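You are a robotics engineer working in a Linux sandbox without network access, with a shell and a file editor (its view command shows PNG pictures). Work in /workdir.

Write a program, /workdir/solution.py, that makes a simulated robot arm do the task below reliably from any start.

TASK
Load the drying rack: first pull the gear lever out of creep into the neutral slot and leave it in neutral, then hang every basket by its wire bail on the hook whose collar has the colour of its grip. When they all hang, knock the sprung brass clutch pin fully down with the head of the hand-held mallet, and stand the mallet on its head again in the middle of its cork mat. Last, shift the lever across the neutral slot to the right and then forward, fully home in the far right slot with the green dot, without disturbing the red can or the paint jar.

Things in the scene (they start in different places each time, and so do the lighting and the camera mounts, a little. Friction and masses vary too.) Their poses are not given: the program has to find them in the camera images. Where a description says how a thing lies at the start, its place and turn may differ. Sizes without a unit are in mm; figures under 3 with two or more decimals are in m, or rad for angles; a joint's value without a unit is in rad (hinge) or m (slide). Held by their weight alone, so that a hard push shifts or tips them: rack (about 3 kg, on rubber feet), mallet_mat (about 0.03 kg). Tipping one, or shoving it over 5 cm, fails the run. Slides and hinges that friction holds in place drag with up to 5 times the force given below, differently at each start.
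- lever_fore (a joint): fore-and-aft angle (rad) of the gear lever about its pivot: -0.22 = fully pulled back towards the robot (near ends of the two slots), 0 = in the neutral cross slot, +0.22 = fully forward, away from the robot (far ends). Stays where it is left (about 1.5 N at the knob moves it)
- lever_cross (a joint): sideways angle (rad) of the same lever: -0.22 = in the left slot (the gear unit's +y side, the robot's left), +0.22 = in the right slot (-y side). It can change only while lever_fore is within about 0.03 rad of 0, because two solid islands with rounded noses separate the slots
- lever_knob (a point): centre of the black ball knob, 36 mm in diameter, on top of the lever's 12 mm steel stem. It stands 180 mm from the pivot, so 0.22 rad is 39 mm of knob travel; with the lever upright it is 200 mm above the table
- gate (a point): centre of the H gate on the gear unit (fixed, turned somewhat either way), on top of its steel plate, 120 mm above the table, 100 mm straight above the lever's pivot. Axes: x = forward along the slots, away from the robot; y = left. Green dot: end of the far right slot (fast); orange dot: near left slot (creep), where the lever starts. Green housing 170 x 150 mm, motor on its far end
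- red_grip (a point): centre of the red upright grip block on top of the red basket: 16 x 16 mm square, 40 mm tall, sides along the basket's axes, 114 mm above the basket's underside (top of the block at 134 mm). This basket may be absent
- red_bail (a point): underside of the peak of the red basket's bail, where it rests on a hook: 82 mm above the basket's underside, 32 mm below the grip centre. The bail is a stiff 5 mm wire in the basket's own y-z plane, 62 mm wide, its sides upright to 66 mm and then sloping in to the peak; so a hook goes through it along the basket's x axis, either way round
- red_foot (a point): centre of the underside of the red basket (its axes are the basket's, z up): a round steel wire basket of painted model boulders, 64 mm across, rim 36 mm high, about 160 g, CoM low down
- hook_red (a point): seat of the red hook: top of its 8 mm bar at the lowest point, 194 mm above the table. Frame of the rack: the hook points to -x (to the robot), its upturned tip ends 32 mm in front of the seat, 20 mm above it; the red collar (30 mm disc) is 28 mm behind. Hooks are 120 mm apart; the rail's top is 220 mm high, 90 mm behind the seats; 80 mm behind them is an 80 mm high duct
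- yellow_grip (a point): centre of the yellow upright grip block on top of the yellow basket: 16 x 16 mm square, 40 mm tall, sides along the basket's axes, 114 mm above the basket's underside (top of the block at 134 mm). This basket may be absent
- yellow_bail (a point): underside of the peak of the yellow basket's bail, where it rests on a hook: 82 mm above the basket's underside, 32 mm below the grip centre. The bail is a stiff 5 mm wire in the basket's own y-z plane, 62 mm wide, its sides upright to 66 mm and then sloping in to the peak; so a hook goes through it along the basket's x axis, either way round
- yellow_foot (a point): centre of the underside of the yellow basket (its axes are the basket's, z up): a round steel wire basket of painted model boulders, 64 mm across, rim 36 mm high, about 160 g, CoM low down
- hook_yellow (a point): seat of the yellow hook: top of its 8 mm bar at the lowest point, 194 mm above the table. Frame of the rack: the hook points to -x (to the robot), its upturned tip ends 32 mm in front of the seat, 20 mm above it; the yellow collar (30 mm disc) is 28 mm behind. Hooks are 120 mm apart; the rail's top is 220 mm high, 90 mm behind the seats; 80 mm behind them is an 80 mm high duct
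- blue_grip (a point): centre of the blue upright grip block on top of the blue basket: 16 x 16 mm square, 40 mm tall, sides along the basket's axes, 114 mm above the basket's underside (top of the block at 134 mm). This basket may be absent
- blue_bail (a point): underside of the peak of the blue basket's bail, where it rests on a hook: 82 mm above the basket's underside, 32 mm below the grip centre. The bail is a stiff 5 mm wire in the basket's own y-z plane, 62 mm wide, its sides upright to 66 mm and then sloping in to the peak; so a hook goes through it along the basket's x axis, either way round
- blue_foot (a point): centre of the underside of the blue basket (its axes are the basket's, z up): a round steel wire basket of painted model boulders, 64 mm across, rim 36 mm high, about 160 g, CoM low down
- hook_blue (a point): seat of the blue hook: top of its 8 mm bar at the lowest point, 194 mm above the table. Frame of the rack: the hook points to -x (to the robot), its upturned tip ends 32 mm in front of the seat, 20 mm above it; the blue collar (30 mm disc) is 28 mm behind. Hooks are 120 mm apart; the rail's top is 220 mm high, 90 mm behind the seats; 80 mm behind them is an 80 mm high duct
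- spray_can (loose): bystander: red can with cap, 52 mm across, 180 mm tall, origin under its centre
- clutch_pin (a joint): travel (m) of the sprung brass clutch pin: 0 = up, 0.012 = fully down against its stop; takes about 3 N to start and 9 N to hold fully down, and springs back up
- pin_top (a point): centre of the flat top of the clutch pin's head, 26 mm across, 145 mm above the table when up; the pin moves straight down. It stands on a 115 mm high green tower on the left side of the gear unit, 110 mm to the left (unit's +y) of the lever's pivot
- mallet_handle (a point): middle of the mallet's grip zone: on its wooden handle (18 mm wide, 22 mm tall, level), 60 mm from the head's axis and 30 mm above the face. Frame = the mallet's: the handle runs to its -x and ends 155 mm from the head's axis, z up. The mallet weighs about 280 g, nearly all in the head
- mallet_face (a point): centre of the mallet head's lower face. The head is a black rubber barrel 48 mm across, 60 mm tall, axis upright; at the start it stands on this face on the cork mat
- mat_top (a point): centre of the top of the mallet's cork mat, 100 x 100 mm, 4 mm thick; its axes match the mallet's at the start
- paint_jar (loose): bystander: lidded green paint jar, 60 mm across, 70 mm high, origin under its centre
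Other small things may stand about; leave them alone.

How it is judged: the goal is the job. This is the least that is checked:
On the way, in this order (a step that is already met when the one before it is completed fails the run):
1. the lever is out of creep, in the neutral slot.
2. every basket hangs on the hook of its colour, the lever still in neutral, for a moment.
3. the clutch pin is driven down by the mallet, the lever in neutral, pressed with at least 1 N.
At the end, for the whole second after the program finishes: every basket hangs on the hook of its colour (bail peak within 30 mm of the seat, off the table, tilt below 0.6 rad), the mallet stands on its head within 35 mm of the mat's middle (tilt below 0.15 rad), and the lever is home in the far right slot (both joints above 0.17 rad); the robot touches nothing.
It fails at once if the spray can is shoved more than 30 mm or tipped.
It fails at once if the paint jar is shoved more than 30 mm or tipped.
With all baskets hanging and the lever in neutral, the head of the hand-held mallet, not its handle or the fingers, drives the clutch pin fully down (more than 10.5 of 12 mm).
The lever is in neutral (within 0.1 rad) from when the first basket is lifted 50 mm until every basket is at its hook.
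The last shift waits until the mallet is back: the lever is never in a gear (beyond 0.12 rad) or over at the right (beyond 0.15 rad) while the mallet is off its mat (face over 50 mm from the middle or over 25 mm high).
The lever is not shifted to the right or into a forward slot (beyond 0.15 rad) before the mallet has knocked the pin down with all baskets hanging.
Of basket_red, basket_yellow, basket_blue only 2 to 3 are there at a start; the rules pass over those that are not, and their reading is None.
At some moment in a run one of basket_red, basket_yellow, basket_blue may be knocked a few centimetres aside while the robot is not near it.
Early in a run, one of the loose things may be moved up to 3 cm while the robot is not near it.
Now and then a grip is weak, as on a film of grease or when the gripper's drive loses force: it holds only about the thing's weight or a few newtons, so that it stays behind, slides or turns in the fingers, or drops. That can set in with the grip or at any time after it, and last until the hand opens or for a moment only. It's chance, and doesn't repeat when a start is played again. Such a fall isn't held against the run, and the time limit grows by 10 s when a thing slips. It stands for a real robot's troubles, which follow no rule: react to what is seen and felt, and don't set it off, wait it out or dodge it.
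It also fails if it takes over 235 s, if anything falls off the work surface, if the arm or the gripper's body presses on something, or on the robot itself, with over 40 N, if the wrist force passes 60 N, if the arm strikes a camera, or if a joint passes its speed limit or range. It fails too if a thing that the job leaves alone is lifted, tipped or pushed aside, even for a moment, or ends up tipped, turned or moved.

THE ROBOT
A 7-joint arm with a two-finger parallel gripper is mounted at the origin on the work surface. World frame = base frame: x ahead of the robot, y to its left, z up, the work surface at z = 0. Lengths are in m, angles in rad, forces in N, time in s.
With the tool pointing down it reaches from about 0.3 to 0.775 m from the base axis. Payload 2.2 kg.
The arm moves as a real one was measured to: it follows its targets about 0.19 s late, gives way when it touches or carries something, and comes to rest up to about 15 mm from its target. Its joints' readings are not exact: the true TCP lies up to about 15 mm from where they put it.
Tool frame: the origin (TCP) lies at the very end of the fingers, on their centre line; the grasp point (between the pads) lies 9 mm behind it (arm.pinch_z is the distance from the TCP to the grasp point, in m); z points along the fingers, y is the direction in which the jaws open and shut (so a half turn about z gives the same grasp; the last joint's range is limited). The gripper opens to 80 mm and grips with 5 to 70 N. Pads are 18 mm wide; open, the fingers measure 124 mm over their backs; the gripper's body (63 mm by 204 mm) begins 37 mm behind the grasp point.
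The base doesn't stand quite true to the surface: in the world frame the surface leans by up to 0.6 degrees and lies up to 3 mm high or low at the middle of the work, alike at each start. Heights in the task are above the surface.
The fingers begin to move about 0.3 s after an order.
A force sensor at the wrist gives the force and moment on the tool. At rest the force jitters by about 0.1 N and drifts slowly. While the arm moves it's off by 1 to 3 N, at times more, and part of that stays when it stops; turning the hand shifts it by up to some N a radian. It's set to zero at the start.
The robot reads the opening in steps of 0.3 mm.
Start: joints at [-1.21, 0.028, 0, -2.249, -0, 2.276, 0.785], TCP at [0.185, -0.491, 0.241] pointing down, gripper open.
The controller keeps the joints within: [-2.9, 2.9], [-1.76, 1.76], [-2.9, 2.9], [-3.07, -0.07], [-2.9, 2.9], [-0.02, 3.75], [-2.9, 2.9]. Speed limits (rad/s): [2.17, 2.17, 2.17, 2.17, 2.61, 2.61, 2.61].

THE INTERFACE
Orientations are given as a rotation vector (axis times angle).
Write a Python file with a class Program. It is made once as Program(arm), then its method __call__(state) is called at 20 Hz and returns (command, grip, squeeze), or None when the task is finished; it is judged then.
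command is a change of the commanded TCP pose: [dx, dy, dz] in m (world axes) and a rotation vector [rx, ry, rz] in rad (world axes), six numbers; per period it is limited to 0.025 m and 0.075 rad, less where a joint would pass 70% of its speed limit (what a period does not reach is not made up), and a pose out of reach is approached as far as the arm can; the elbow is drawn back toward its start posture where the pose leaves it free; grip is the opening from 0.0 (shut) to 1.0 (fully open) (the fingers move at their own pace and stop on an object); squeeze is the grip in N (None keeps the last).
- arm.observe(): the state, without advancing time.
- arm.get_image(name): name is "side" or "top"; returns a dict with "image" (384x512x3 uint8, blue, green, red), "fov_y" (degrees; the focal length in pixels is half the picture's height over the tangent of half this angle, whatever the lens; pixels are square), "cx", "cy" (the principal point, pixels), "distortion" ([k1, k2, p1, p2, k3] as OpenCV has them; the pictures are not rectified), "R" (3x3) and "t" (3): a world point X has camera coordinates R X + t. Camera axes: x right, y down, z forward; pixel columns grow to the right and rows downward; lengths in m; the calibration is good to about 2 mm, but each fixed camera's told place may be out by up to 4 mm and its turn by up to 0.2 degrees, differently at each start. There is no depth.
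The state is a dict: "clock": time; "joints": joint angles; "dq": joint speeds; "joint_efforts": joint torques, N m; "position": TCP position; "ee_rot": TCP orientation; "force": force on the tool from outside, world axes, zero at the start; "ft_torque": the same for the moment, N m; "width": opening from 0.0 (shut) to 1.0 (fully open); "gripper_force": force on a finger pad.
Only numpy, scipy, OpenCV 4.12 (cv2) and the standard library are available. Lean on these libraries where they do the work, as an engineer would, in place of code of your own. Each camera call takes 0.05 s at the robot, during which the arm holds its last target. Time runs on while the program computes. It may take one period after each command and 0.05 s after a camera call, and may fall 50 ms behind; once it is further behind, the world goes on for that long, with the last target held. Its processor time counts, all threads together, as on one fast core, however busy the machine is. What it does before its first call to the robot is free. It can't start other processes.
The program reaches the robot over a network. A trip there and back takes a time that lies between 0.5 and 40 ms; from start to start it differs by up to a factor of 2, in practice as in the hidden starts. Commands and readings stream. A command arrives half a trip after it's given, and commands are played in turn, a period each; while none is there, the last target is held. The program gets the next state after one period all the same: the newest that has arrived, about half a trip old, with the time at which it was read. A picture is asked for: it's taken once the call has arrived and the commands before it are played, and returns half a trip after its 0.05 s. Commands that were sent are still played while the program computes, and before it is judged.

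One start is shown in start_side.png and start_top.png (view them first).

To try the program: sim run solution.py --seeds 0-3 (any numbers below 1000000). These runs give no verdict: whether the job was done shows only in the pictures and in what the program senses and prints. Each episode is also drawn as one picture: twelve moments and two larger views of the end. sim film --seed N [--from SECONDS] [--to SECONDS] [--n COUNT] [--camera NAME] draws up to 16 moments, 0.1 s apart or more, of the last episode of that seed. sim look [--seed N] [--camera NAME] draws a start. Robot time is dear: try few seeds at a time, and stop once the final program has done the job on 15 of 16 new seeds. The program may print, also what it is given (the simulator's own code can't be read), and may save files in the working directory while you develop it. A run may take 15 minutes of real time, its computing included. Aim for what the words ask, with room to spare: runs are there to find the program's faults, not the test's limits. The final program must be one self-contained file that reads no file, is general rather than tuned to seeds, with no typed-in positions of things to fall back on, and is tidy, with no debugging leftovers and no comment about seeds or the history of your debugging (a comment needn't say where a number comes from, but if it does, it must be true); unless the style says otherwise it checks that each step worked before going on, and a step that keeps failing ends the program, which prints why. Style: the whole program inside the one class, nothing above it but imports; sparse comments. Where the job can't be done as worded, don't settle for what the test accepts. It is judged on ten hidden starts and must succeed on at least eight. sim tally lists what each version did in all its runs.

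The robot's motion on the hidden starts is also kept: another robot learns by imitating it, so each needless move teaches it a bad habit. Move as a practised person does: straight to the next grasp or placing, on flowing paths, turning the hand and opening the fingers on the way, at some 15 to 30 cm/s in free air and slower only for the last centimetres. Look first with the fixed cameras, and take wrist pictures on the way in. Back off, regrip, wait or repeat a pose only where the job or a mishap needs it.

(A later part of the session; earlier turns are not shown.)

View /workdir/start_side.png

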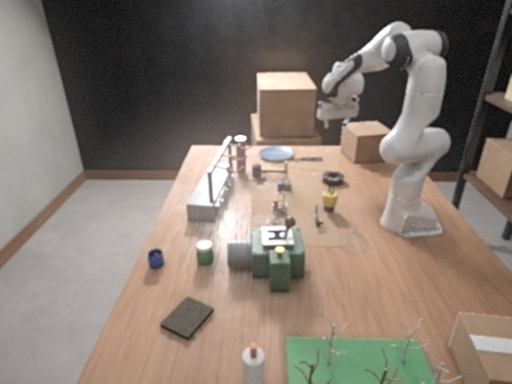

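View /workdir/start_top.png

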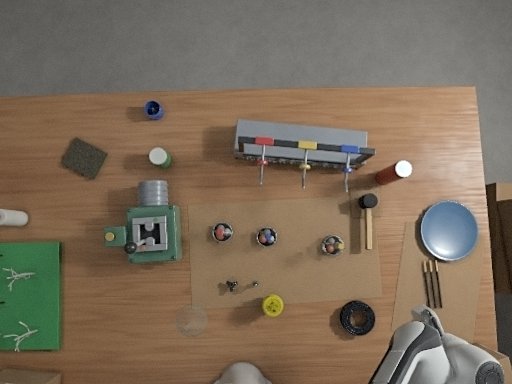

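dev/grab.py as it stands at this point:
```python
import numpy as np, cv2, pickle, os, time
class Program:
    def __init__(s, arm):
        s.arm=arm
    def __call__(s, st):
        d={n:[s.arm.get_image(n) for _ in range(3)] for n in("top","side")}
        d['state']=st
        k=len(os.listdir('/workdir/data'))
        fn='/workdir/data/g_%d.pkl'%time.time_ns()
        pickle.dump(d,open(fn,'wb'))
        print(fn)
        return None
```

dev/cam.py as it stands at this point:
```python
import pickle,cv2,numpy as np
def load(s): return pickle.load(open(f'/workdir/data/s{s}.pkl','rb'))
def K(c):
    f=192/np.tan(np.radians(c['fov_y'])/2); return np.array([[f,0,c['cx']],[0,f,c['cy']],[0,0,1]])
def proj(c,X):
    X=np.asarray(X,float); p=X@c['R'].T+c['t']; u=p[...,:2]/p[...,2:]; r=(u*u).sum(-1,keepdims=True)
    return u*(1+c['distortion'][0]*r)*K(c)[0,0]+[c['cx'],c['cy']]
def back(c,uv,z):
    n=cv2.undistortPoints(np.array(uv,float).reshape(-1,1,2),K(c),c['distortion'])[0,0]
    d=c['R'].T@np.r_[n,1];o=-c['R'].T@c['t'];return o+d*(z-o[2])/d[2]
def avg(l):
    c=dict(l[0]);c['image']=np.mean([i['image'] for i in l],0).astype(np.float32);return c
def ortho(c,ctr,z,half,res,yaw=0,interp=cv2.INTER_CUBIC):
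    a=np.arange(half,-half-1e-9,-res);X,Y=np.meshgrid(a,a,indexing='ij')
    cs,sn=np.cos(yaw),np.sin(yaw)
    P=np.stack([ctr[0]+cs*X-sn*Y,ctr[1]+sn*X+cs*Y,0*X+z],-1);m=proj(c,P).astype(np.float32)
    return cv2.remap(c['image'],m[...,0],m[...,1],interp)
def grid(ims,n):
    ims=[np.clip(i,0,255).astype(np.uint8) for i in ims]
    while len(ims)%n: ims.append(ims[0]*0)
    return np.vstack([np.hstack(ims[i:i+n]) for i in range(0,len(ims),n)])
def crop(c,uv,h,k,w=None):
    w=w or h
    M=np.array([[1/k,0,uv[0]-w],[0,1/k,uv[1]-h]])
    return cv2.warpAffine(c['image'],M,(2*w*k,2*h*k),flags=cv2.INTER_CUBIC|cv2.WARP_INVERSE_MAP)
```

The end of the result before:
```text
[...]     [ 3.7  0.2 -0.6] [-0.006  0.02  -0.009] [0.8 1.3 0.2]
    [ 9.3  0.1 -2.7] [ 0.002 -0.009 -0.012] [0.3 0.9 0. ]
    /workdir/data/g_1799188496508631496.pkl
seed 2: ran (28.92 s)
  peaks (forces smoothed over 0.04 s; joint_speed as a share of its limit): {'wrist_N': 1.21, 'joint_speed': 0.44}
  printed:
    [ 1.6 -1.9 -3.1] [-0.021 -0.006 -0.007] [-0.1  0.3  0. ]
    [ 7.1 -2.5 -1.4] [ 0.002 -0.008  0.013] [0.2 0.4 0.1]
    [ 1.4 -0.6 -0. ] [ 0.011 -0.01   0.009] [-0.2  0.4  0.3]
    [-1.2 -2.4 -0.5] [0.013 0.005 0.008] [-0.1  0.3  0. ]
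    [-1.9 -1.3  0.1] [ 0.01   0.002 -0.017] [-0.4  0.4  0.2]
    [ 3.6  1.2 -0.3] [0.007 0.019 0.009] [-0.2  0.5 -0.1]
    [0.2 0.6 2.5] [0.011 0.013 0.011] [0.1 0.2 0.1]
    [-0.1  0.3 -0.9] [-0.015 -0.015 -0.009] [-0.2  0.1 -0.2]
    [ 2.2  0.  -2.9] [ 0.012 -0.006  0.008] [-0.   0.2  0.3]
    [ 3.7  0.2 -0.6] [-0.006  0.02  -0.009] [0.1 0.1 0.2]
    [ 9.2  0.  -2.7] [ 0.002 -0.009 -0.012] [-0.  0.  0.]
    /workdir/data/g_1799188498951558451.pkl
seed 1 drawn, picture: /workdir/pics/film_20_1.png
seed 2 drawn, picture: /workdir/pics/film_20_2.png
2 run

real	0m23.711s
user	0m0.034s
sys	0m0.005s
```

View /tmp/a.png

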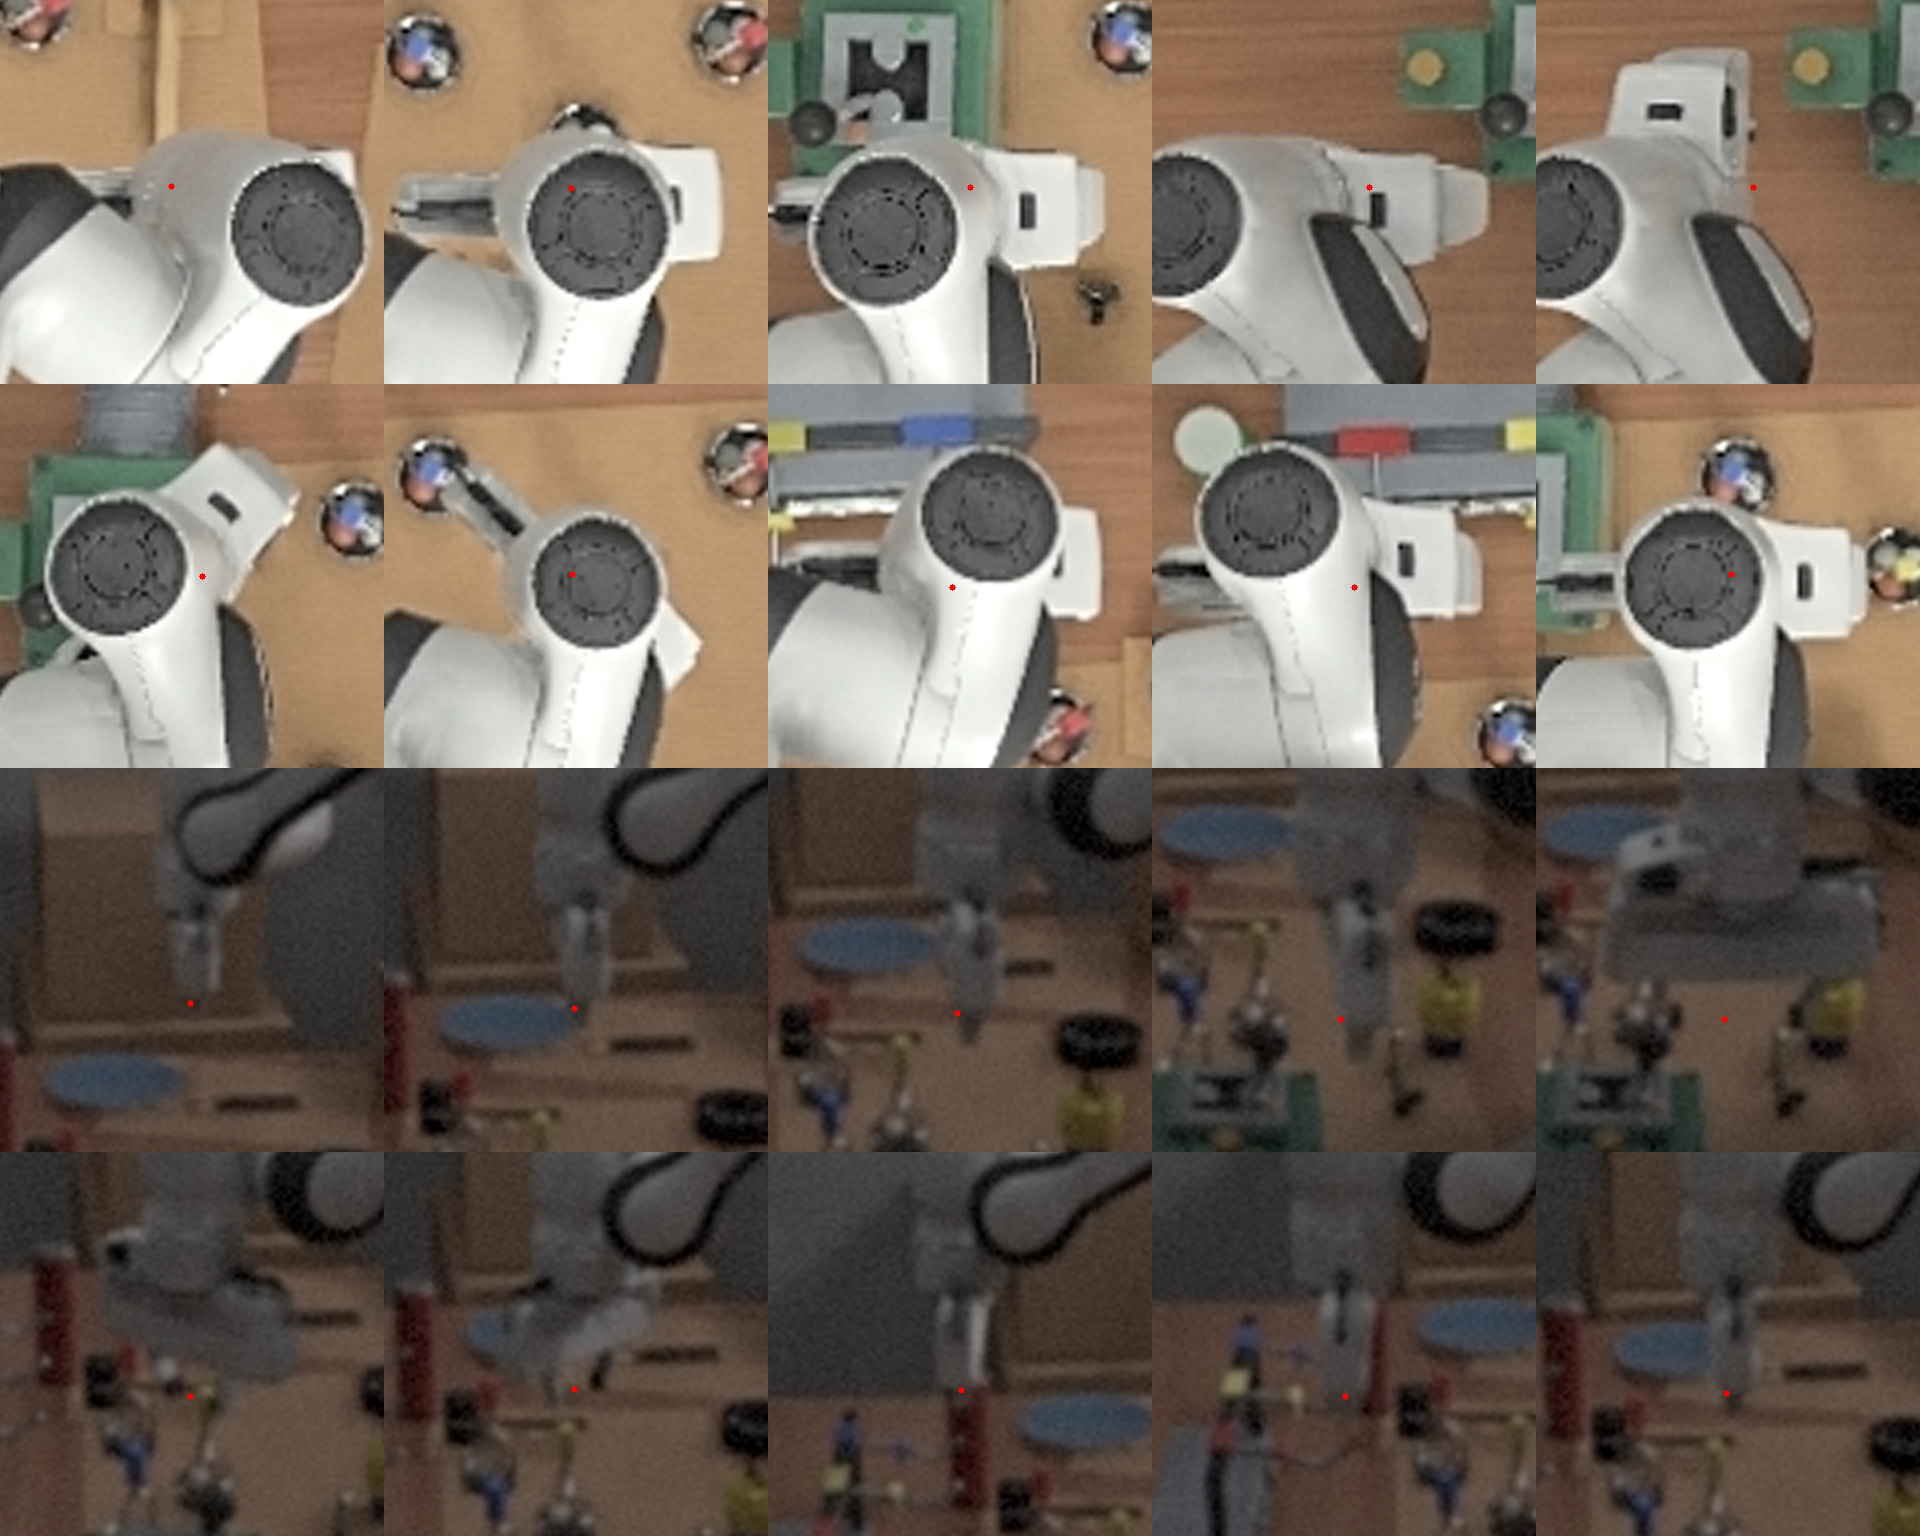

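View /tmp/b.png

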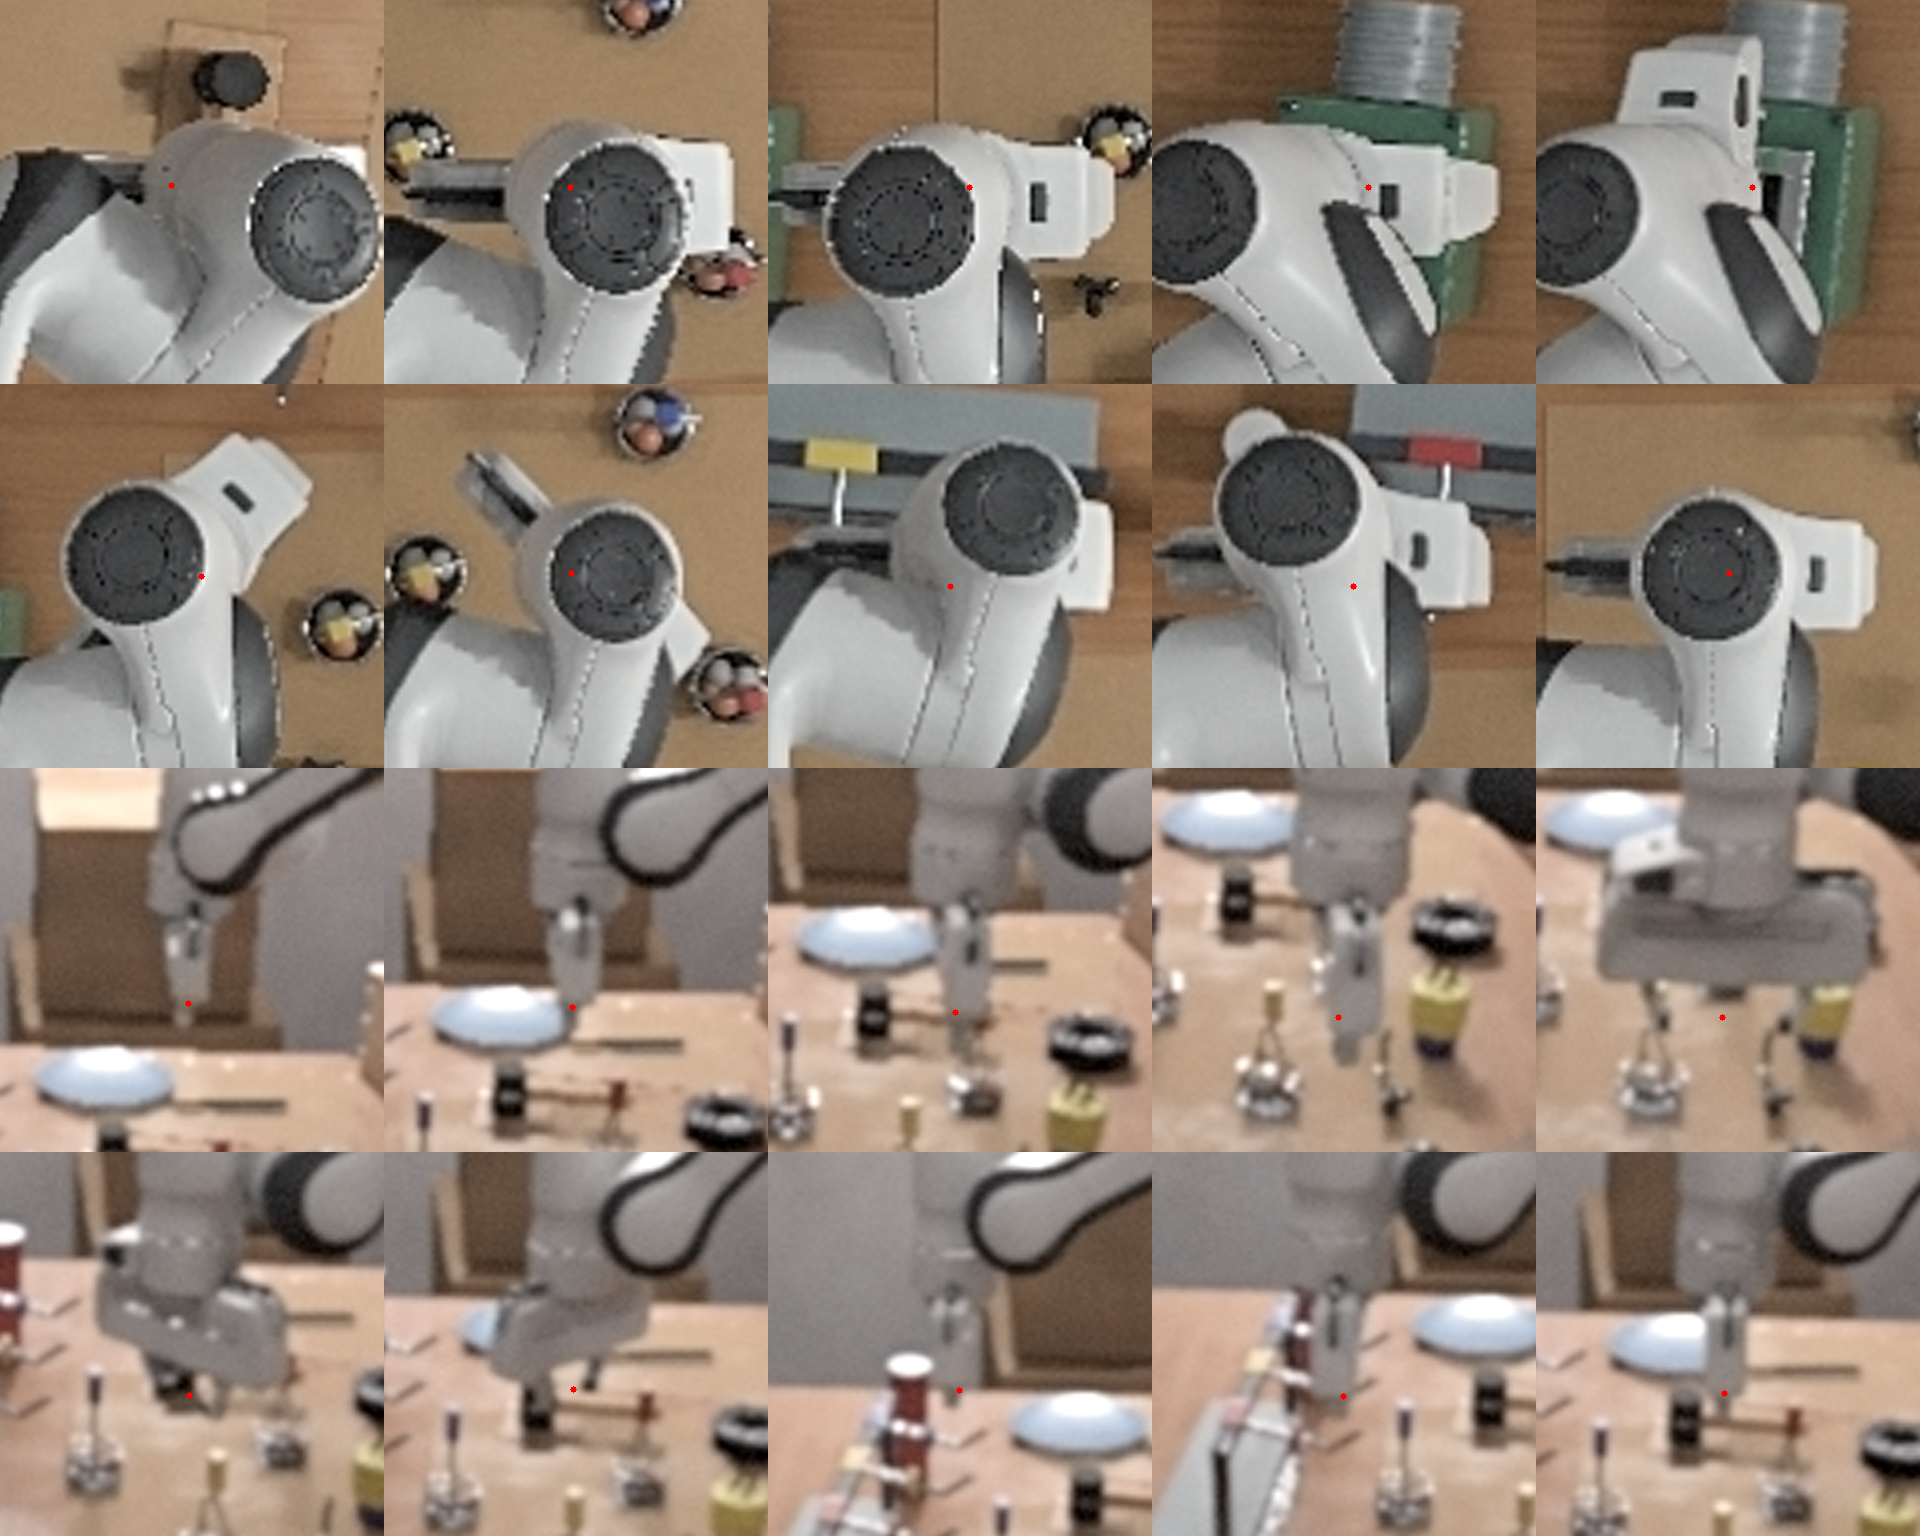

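```bash
cd /workdir; sed -i 's/range(3)/range(2)/' dev/grab.py; sim run dev/grab.py --seeds 16-47 | awk '/^seed/{s=$2; sub(":","",s)} /pkl/{system("mv "$1" data/s"s".pkl")}'
cat > dev/d.py <<'E'
from cam import *
for k in(0,1):
  cv2.imwrite(f'/tmp/top{k}.png',grid([cv2.resize(load(s)['top'][0]['image'][80:330,70:450],None,fx=1.3,fy=1.3,interpolation=cv2.INTER_CUBIC) for s in range(16+16*k,32+16*k)],4))
from scipy.spatial.transform import Rotation as Ro
def fk(q):
    T=np.eye(4);o=[]
    for (a,d,al),t in zip([(0,.333,0),(0,0,-1),(0,.316,1),(.0825,0,1),(-.0825,.384,-1),(0,0,1),(.088,0,1)],q):
        ca,sa=1-abs(al),al;c,s=np.cos(t),np.sin(t)
        T=T@np.array([[c,-s,0,a],[s*ca,c*ca,-sa,-d*sa],[s*sa,c*sa,ca,d*ca],[0,0,0,1]]);o.append(T)
    return o
for h in load('p1')['shots'][::3]:
    st=h['state'];T=fk(st['joints'])[-1]
    print(T[:3,:3].T@(st['position']-T[:3,3]),Ro.from_matrix(T[:3,:3].T@Ro.from_rotvec(st['ee_rot']).as_matrix()).as_rotvec())
print(h['top'].keys())
L=load('p1')['log']
for st,p,r in L[50:140:2]: print(round(st['clock'],3),(p*1e3).round(1),((st['position']-p)*1e3).round(1),st['force'].round(1))
E
cd dev; python3 d.py
```

View /tmp/top0.png

View /tmp/top1.png

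```text
[-3.16027375e-16 -3.57243299e-16  2.19200000e-01] [ 1.54858187e-15 -7.06087460e-16 -7.85397007e-01]
[-4.55370486e-16 -3.90482892e-16  2.19200000e-01] [ 1.89649300e-15 -1.06598765e-15 -7.85397007e-01]
[-8.75832073e-17 -5.32356075e-16  2.19200000e-01] [ 1.17515580e-15  2.98548310e-16 -7.85397007e-01]
[-2.03073418e-16 -2.40781018e-16  2.19200000e-01] [ 1.21329299e-15 -6.16790507e-16 -7.85397007e-01]
dict_keys(['image', 'fov_y', 'cx', 'cy', 'distortion', 'R', 't'])
2.65 [ 400. -300.  270.] [ 1.5 -2.1 -3.2] [ 0.3  1.4 -0. ]
2.75 [ 400. -300.  270.] [ 1.5 -2.  -3.2] [ 0.5  1.1 -0.2]
2.85 [ 400.1 -298.8  270. ] [ 1.5 -3.1 -3.1] [ 0.5  1.3 -0. ]
3.108 [ 401.  -289.9  270. ] [  0.6 -11.9  -3.1] [ 0.3  1.2 -0.3]
3.208 [ 402.6 -273.7  270. ] [ -0.8 -27.7  -3.1] [ 0.4  0.8 -0.6]
3.308 [ 404.8 -252.1  270. ] [ -1.4 -46.4  -3.3] [-0.2  0.8 -0.2]
3.408 [ 407.3 -227.   270. ] [ -0.5 -63.6  -3.8] [ 0.7 -0.4  0.4]
3.508 [ 410. -200.  270.] [  1.5 -75.1  -4.7] [-0.4  0.1  0.1]
3.608 [ 412.7 -173.   270. ] [  3.9 -79.   -5.4] [ 0.5  0.4 -1.1]
3.708 [ 415.2 -147.9  270. ] [  6.2 -76.3  -5.3] [ 0.7  0.9 -0.4]
3.808 [ 417.4 -126.3  270. ] [  7.9 -68.6  -4.7] [ 0.6  1.  -0.1]
3.908 [ 419.  -110.1  270. ] [  8.7 -56.6  -3.9] [-0.4  1.6 -0.2]
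4.008 [ 419.9 -101.2  270. ] [  9.1 -40.7  -3.2] [ 0.1  2.3 -0.6]
4.108 [ 420. -100.  270.] [  9.5 -22.2  -2.6] [ 1.   2.2 -0.2]
4.208 [ 420. -100.  270.] [ 9.2 -9.2 -2.2] [ 0.7  1.9 -0.2]
4.308 [ 420. -100.  270.] [ 8.6 -3.5 -1.9] [ 0.6  1.7 -0. ]
4.408 [ 420. -100.  270.] [ 8.  -2.4 -2. ] [0.  1.4 0.2]
4.508 [ 420. -100.  270.] [ 7.5 -3.4 -2. ] [ 0.3  1.  -0.1]
4.608 [ 420. -100.  270.] [ 7.1 -4.3 -1.9] [ 0.3  1.  -0.1]
4.708 [ 420. -100.  270.] [ 7.  -4.4 -1.7] [ 0.4  0.7 -0.1]
4.808 [ 420. -100.  270.] [ 7.1 -4.  -1.6] [0.3 1.1 0.1]
4.908 [ 420. -100.  270.] [ 7.1 -3.4 -1.5] [0.3 1.1 0. ]
5.008 [ 420. -100.  270.] [ 7.1 -2.9 -1.5] [0.2 1.1 0.1]
5.108 [420.  -98.8 270. ] [ 7.1 -3.8 -1.4] [0.6 0.9 0.2]
5.367 [420.  -89.9 270. ] [  7.1 -12.   -1.3] [0.5 1.2 0.4]
5.467 [420.  -73.7 270. ] [  7.2 -27.6  -1.3] [0.2 0.7 0.3]
5.567 [420.  -52.1 270. ] [  7.6 -45.2  -1.8] [1.  0.5 0.6]
5.667 [420. -27. 270.] [  8.6 -60.4  -2.8] [ 0.4 -0.5 -0.1]
5.767 [420.   0. 270.] [  9.8 -70.4  -3.6] [ 0.3  0.3 -0.3]
5.867 [420.  27. 270.] [ 11.  -73.9  -3.9] [ 0.9  0.5 -0. ]
5.967 [420.   52.1 270. ] [ 11.6 -71.2  -3.7] [-0.5  0.8 -0.4]
6.067 [420.   73.7 270. ] [ 11.4 -63.9  -3.2] [1.  0.7 0.8]
6.167 [420.   89.9 270. ] [ 10.  -52.8  -3. ] [0.7 1.2 0.1]
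6.267 [420.   98.8 270. ] [  7.3 -38.1  -3.5] [0.3 1.9 0.4]
6.367 [420. 100. 270.] [  4.3 -20.8  -4. ] [ 0.   2.  -0.8]
6.467 [420. 100. 270.] [ 2.3 -8.5 -3.6] [ 0.4  2.  -0.4]
6.567 [420. 100. 270.] [ 1.4 -2.6 -3.2] [ 0.4  2.1 -0. ]
6.667 [420. 100. 270.] [ 1.2 -1.3 -2.9] [0.4 1.3 0.3]
6.767 [420. 100. 270.] [ 1.4 -2.1 -2.4] [0.5 0.9 0.2]
6.867 [420. 100. 270.] [ 1.6 -2.8 -1.9] [ 0.7  1.2 -0.1]
6.967 [420. 100. 270.] [ 1.7 -2.7 -1.4] [0.6 1.1 0.3]
7.067 [420. 100. 270.] [ 1.6 -2.2 -1. ] [0.7 1.  0. ]
7.167 [420. 100. 270.] [ 1.5 -1.5 -0.6] [ 0.4  1.1 -0.1]
7.267 [420. 100. 270.] [ 1.5 -0.9 -0.3] [ 0.5  0.8 -0. ]
7.367 [420.  101.2 269.9] [ 1.4 -1.8  0. ] [0.2 0.9 0.2]
```

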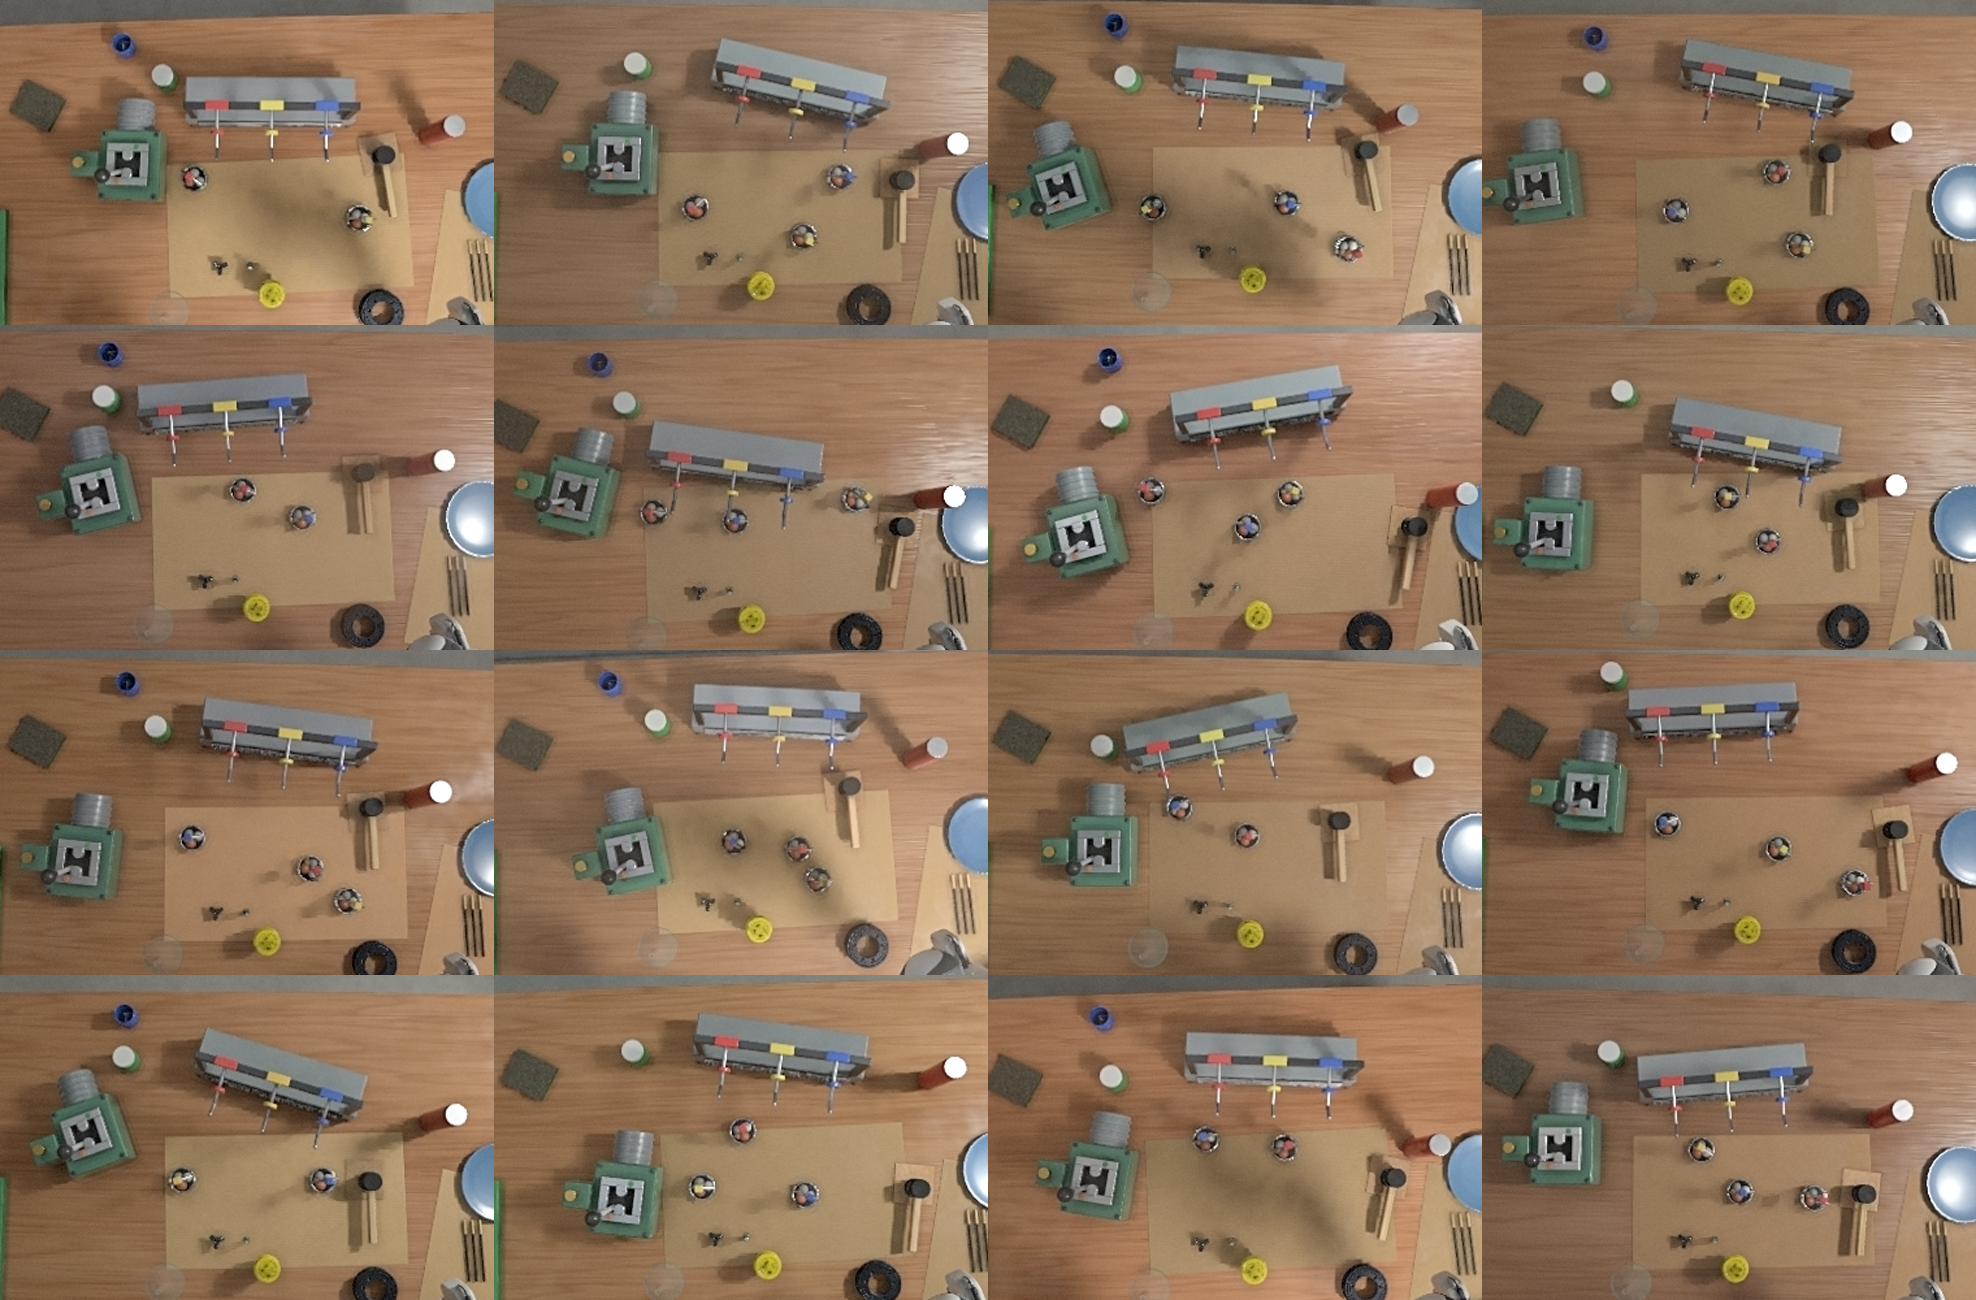

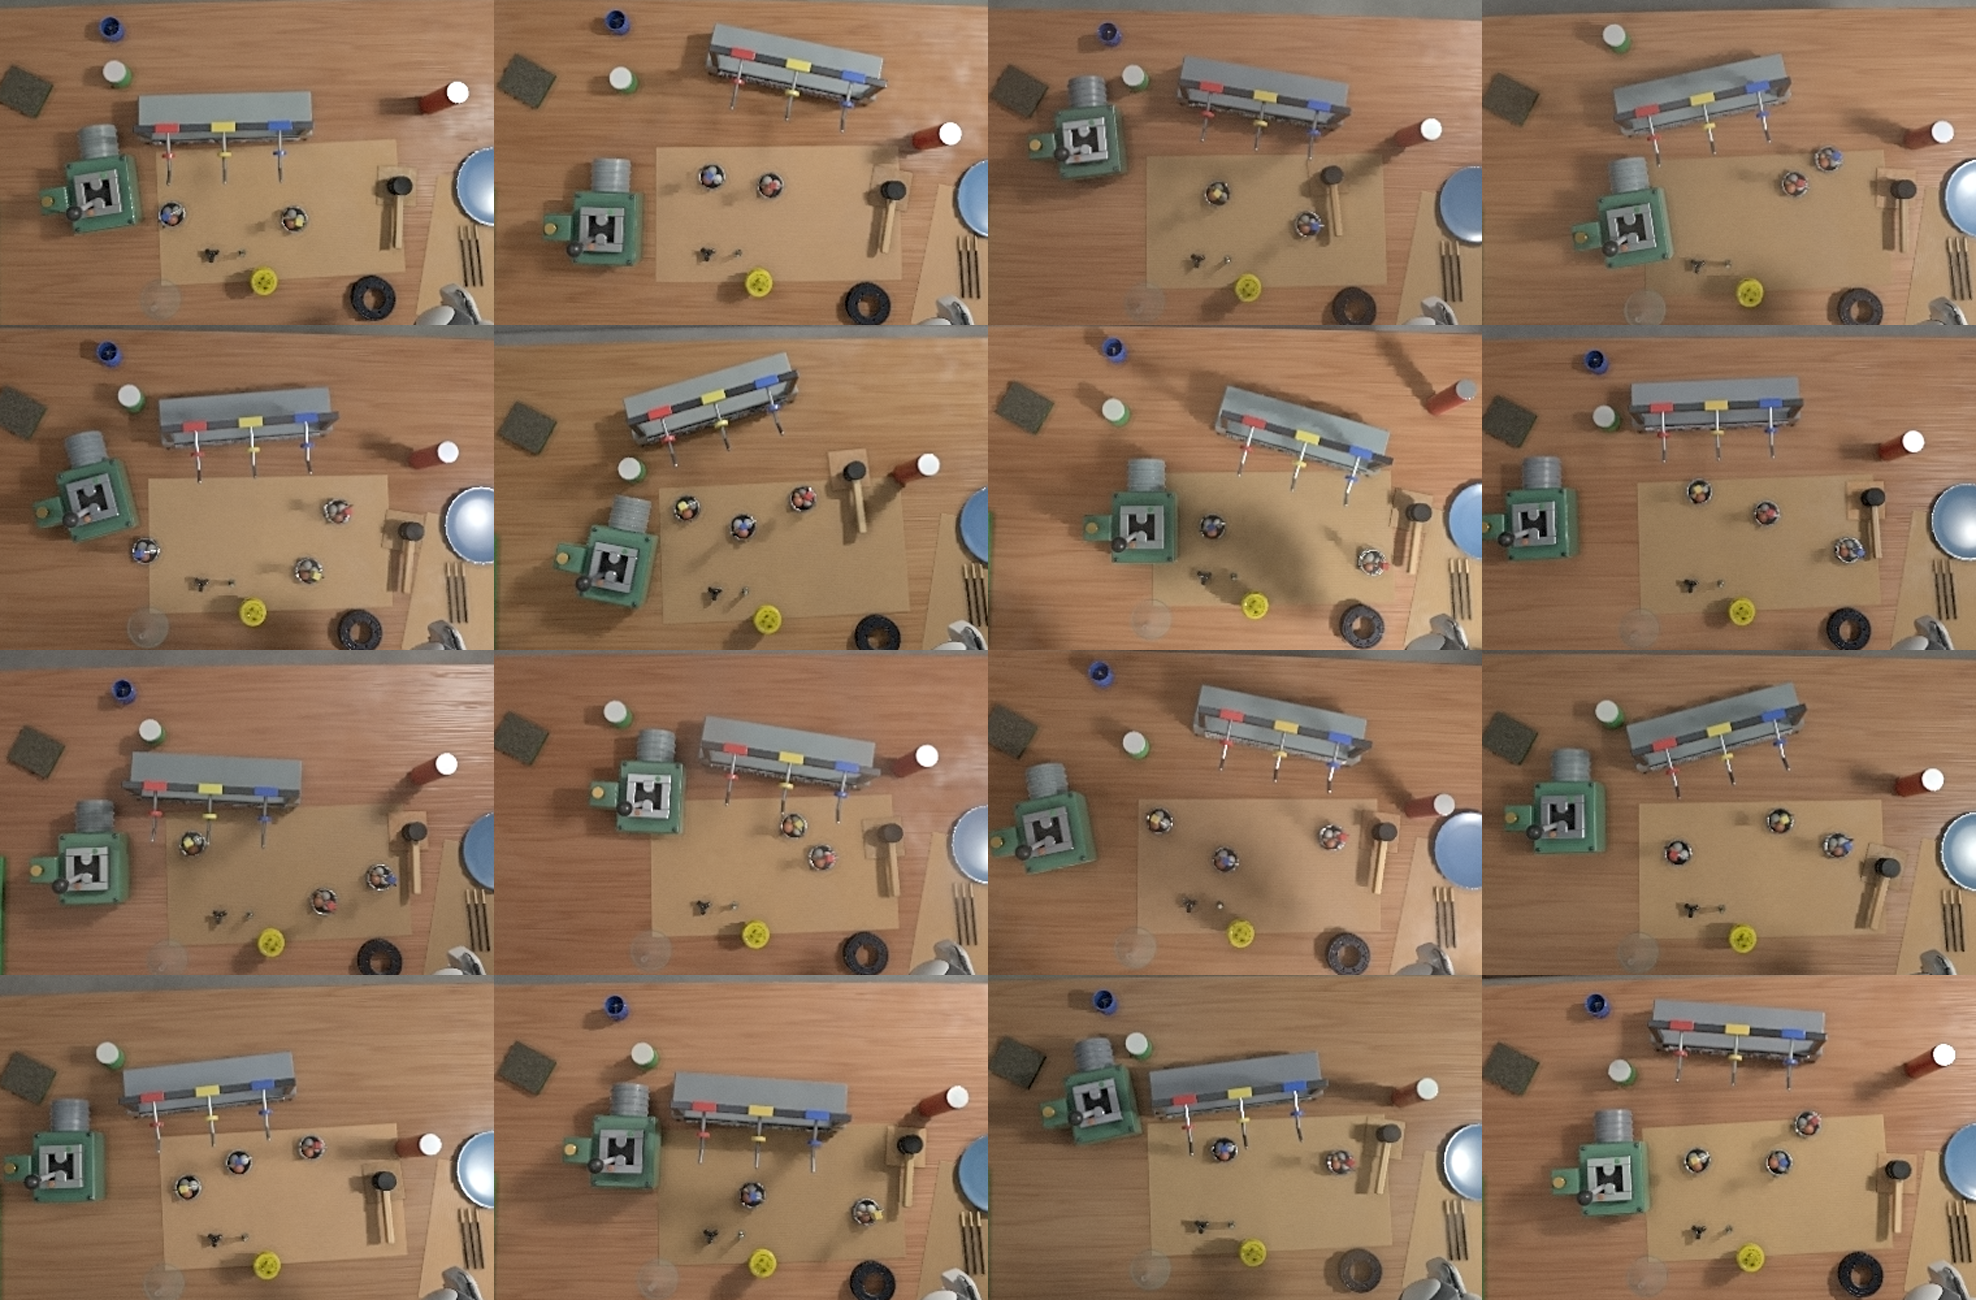

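```bash
cd /workdir/dev; cat > e.py <<'E'
from cam import *
import itertools
def masks(im):
    h,s,v=cv2.split(cv2.cvtColor(im/255,cv2.COLOR_BGR2HSV))
    return dict(red=((h<9)|(h>335))&(s>.35)&(v>.3),yellow=(h>40)&(h<70)&(s>.35)&(v>.45),blue=(h>205)&(h<250)&(s>.3)&(v>.25),green=(h>95)&(h<175)&(s>.2)&(v>.15))
def blobs(c,m,z,lo,hi):
    n,l,st,ce=cv2.connectedComponentsWithStats(m.astype(np.uint8))
    return [back(c,ce[i],z) for i in range(1,n) if lo<st[i,4]<hi]
RA=[];GA=[];G2=[];SA=[]
for s in range(48):
    c=avg(load(s)['top']);m=masks(c['image'])
    tr=min(itertools.product(*[blobs(c,m[k],.221,60,220) for k in('red','yellow','blue')]),key=lambda t:np.linalg.norm(t[0]+t[2]-2*t[1])+abs(np.linalg.norm(t[0]-t[2])-.24),default=None)
    if tr is None: print(s,'none');continue
    d=tr[0]-tr[2];yaw=np.arctan2(-d[0],d[1]);ctr=np.mean(tr,0)
    RA.append(ortho(c,ctr,.2,.2,.0005,yaw))
    n,l,st,ce=cv2.connectedComponentsWithStats(m['green'].astype(np.uint8))
    i=[i for i in range(1,n) if 1200<st[i,4]<3500][0]
    cs,hi=cv2.findContours((l==i).astype(np.uint8),cv2.RETR_EXTERNAL,cv2.CHAIN_APPROX_NONE)
    hull=np.zeros_like(l,np.uint8);cv2.fillPoly(hull,[cv2.convexHull(cs[0])],1)
    hsv=cv2.cvtColor(c['image']/255,cv2.COLOR_BGR2HSV)
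    k=cv2.morphologyEx(((hull>0)&~m['green']).astype(np.uint8),cv2.MORPH_CLOSE,np.ones((5,5)))
    dt=cv2.distanceTransform(k,cv2.DIST_L2,5);v,u=np.nonzero(dt>dt.max()*.8);g=back(c,(u.mean(),v.mean()),.12)
    pm=(hull>0)&(hsv[...,0]>33)&(hsv[...,0]<65)&(hsv[...,1]>.35)
    pin=min(blobs(c,pm,.145,25,90),key=lambda p:np.linalg.norm(p-g-[0,.11,0]));e=pin-g;gy=np.arctan2(-e[0],e[1])
    print(s,ctr.round(3),round(yaw,2),np.linalg.norm(d).round(4),g.round(3),round(gy,2),np.linalg.norm(e[:2]).round(4))
    if abs(np.linalg.norm(e[:2])-.11)<.003: GA.append(ortho(c,g,.12,.2,.0005,gy));G2.append(ortho(c,g,.12,.08,.0002,gy))
o=[np.mean(a,0) for a in(RA,GA,G2)]+[G2[0]]
for im in o:
    for i in range(0,801,50):
        for j in range(0,801,50): cv2.circle(im,(i,j),1,(255,255,0),-1)
cv2.imwrite('/tmp/a.png',grid(o,2))
E
python3 e.py
```

View /tmp/a.png

```text
Traceback (most recent call last):
  File "/workdir/dev/e.py", line 17, in <module>
    i=[i for i in range(1,n) if 1200<st[i,4]<3500][0]
      ~~~~~~~~~~~~~~~~~~~~~~~~~~~~~~~~~~~~~~~~~~~~^^^
IndexError: list index out of range
```

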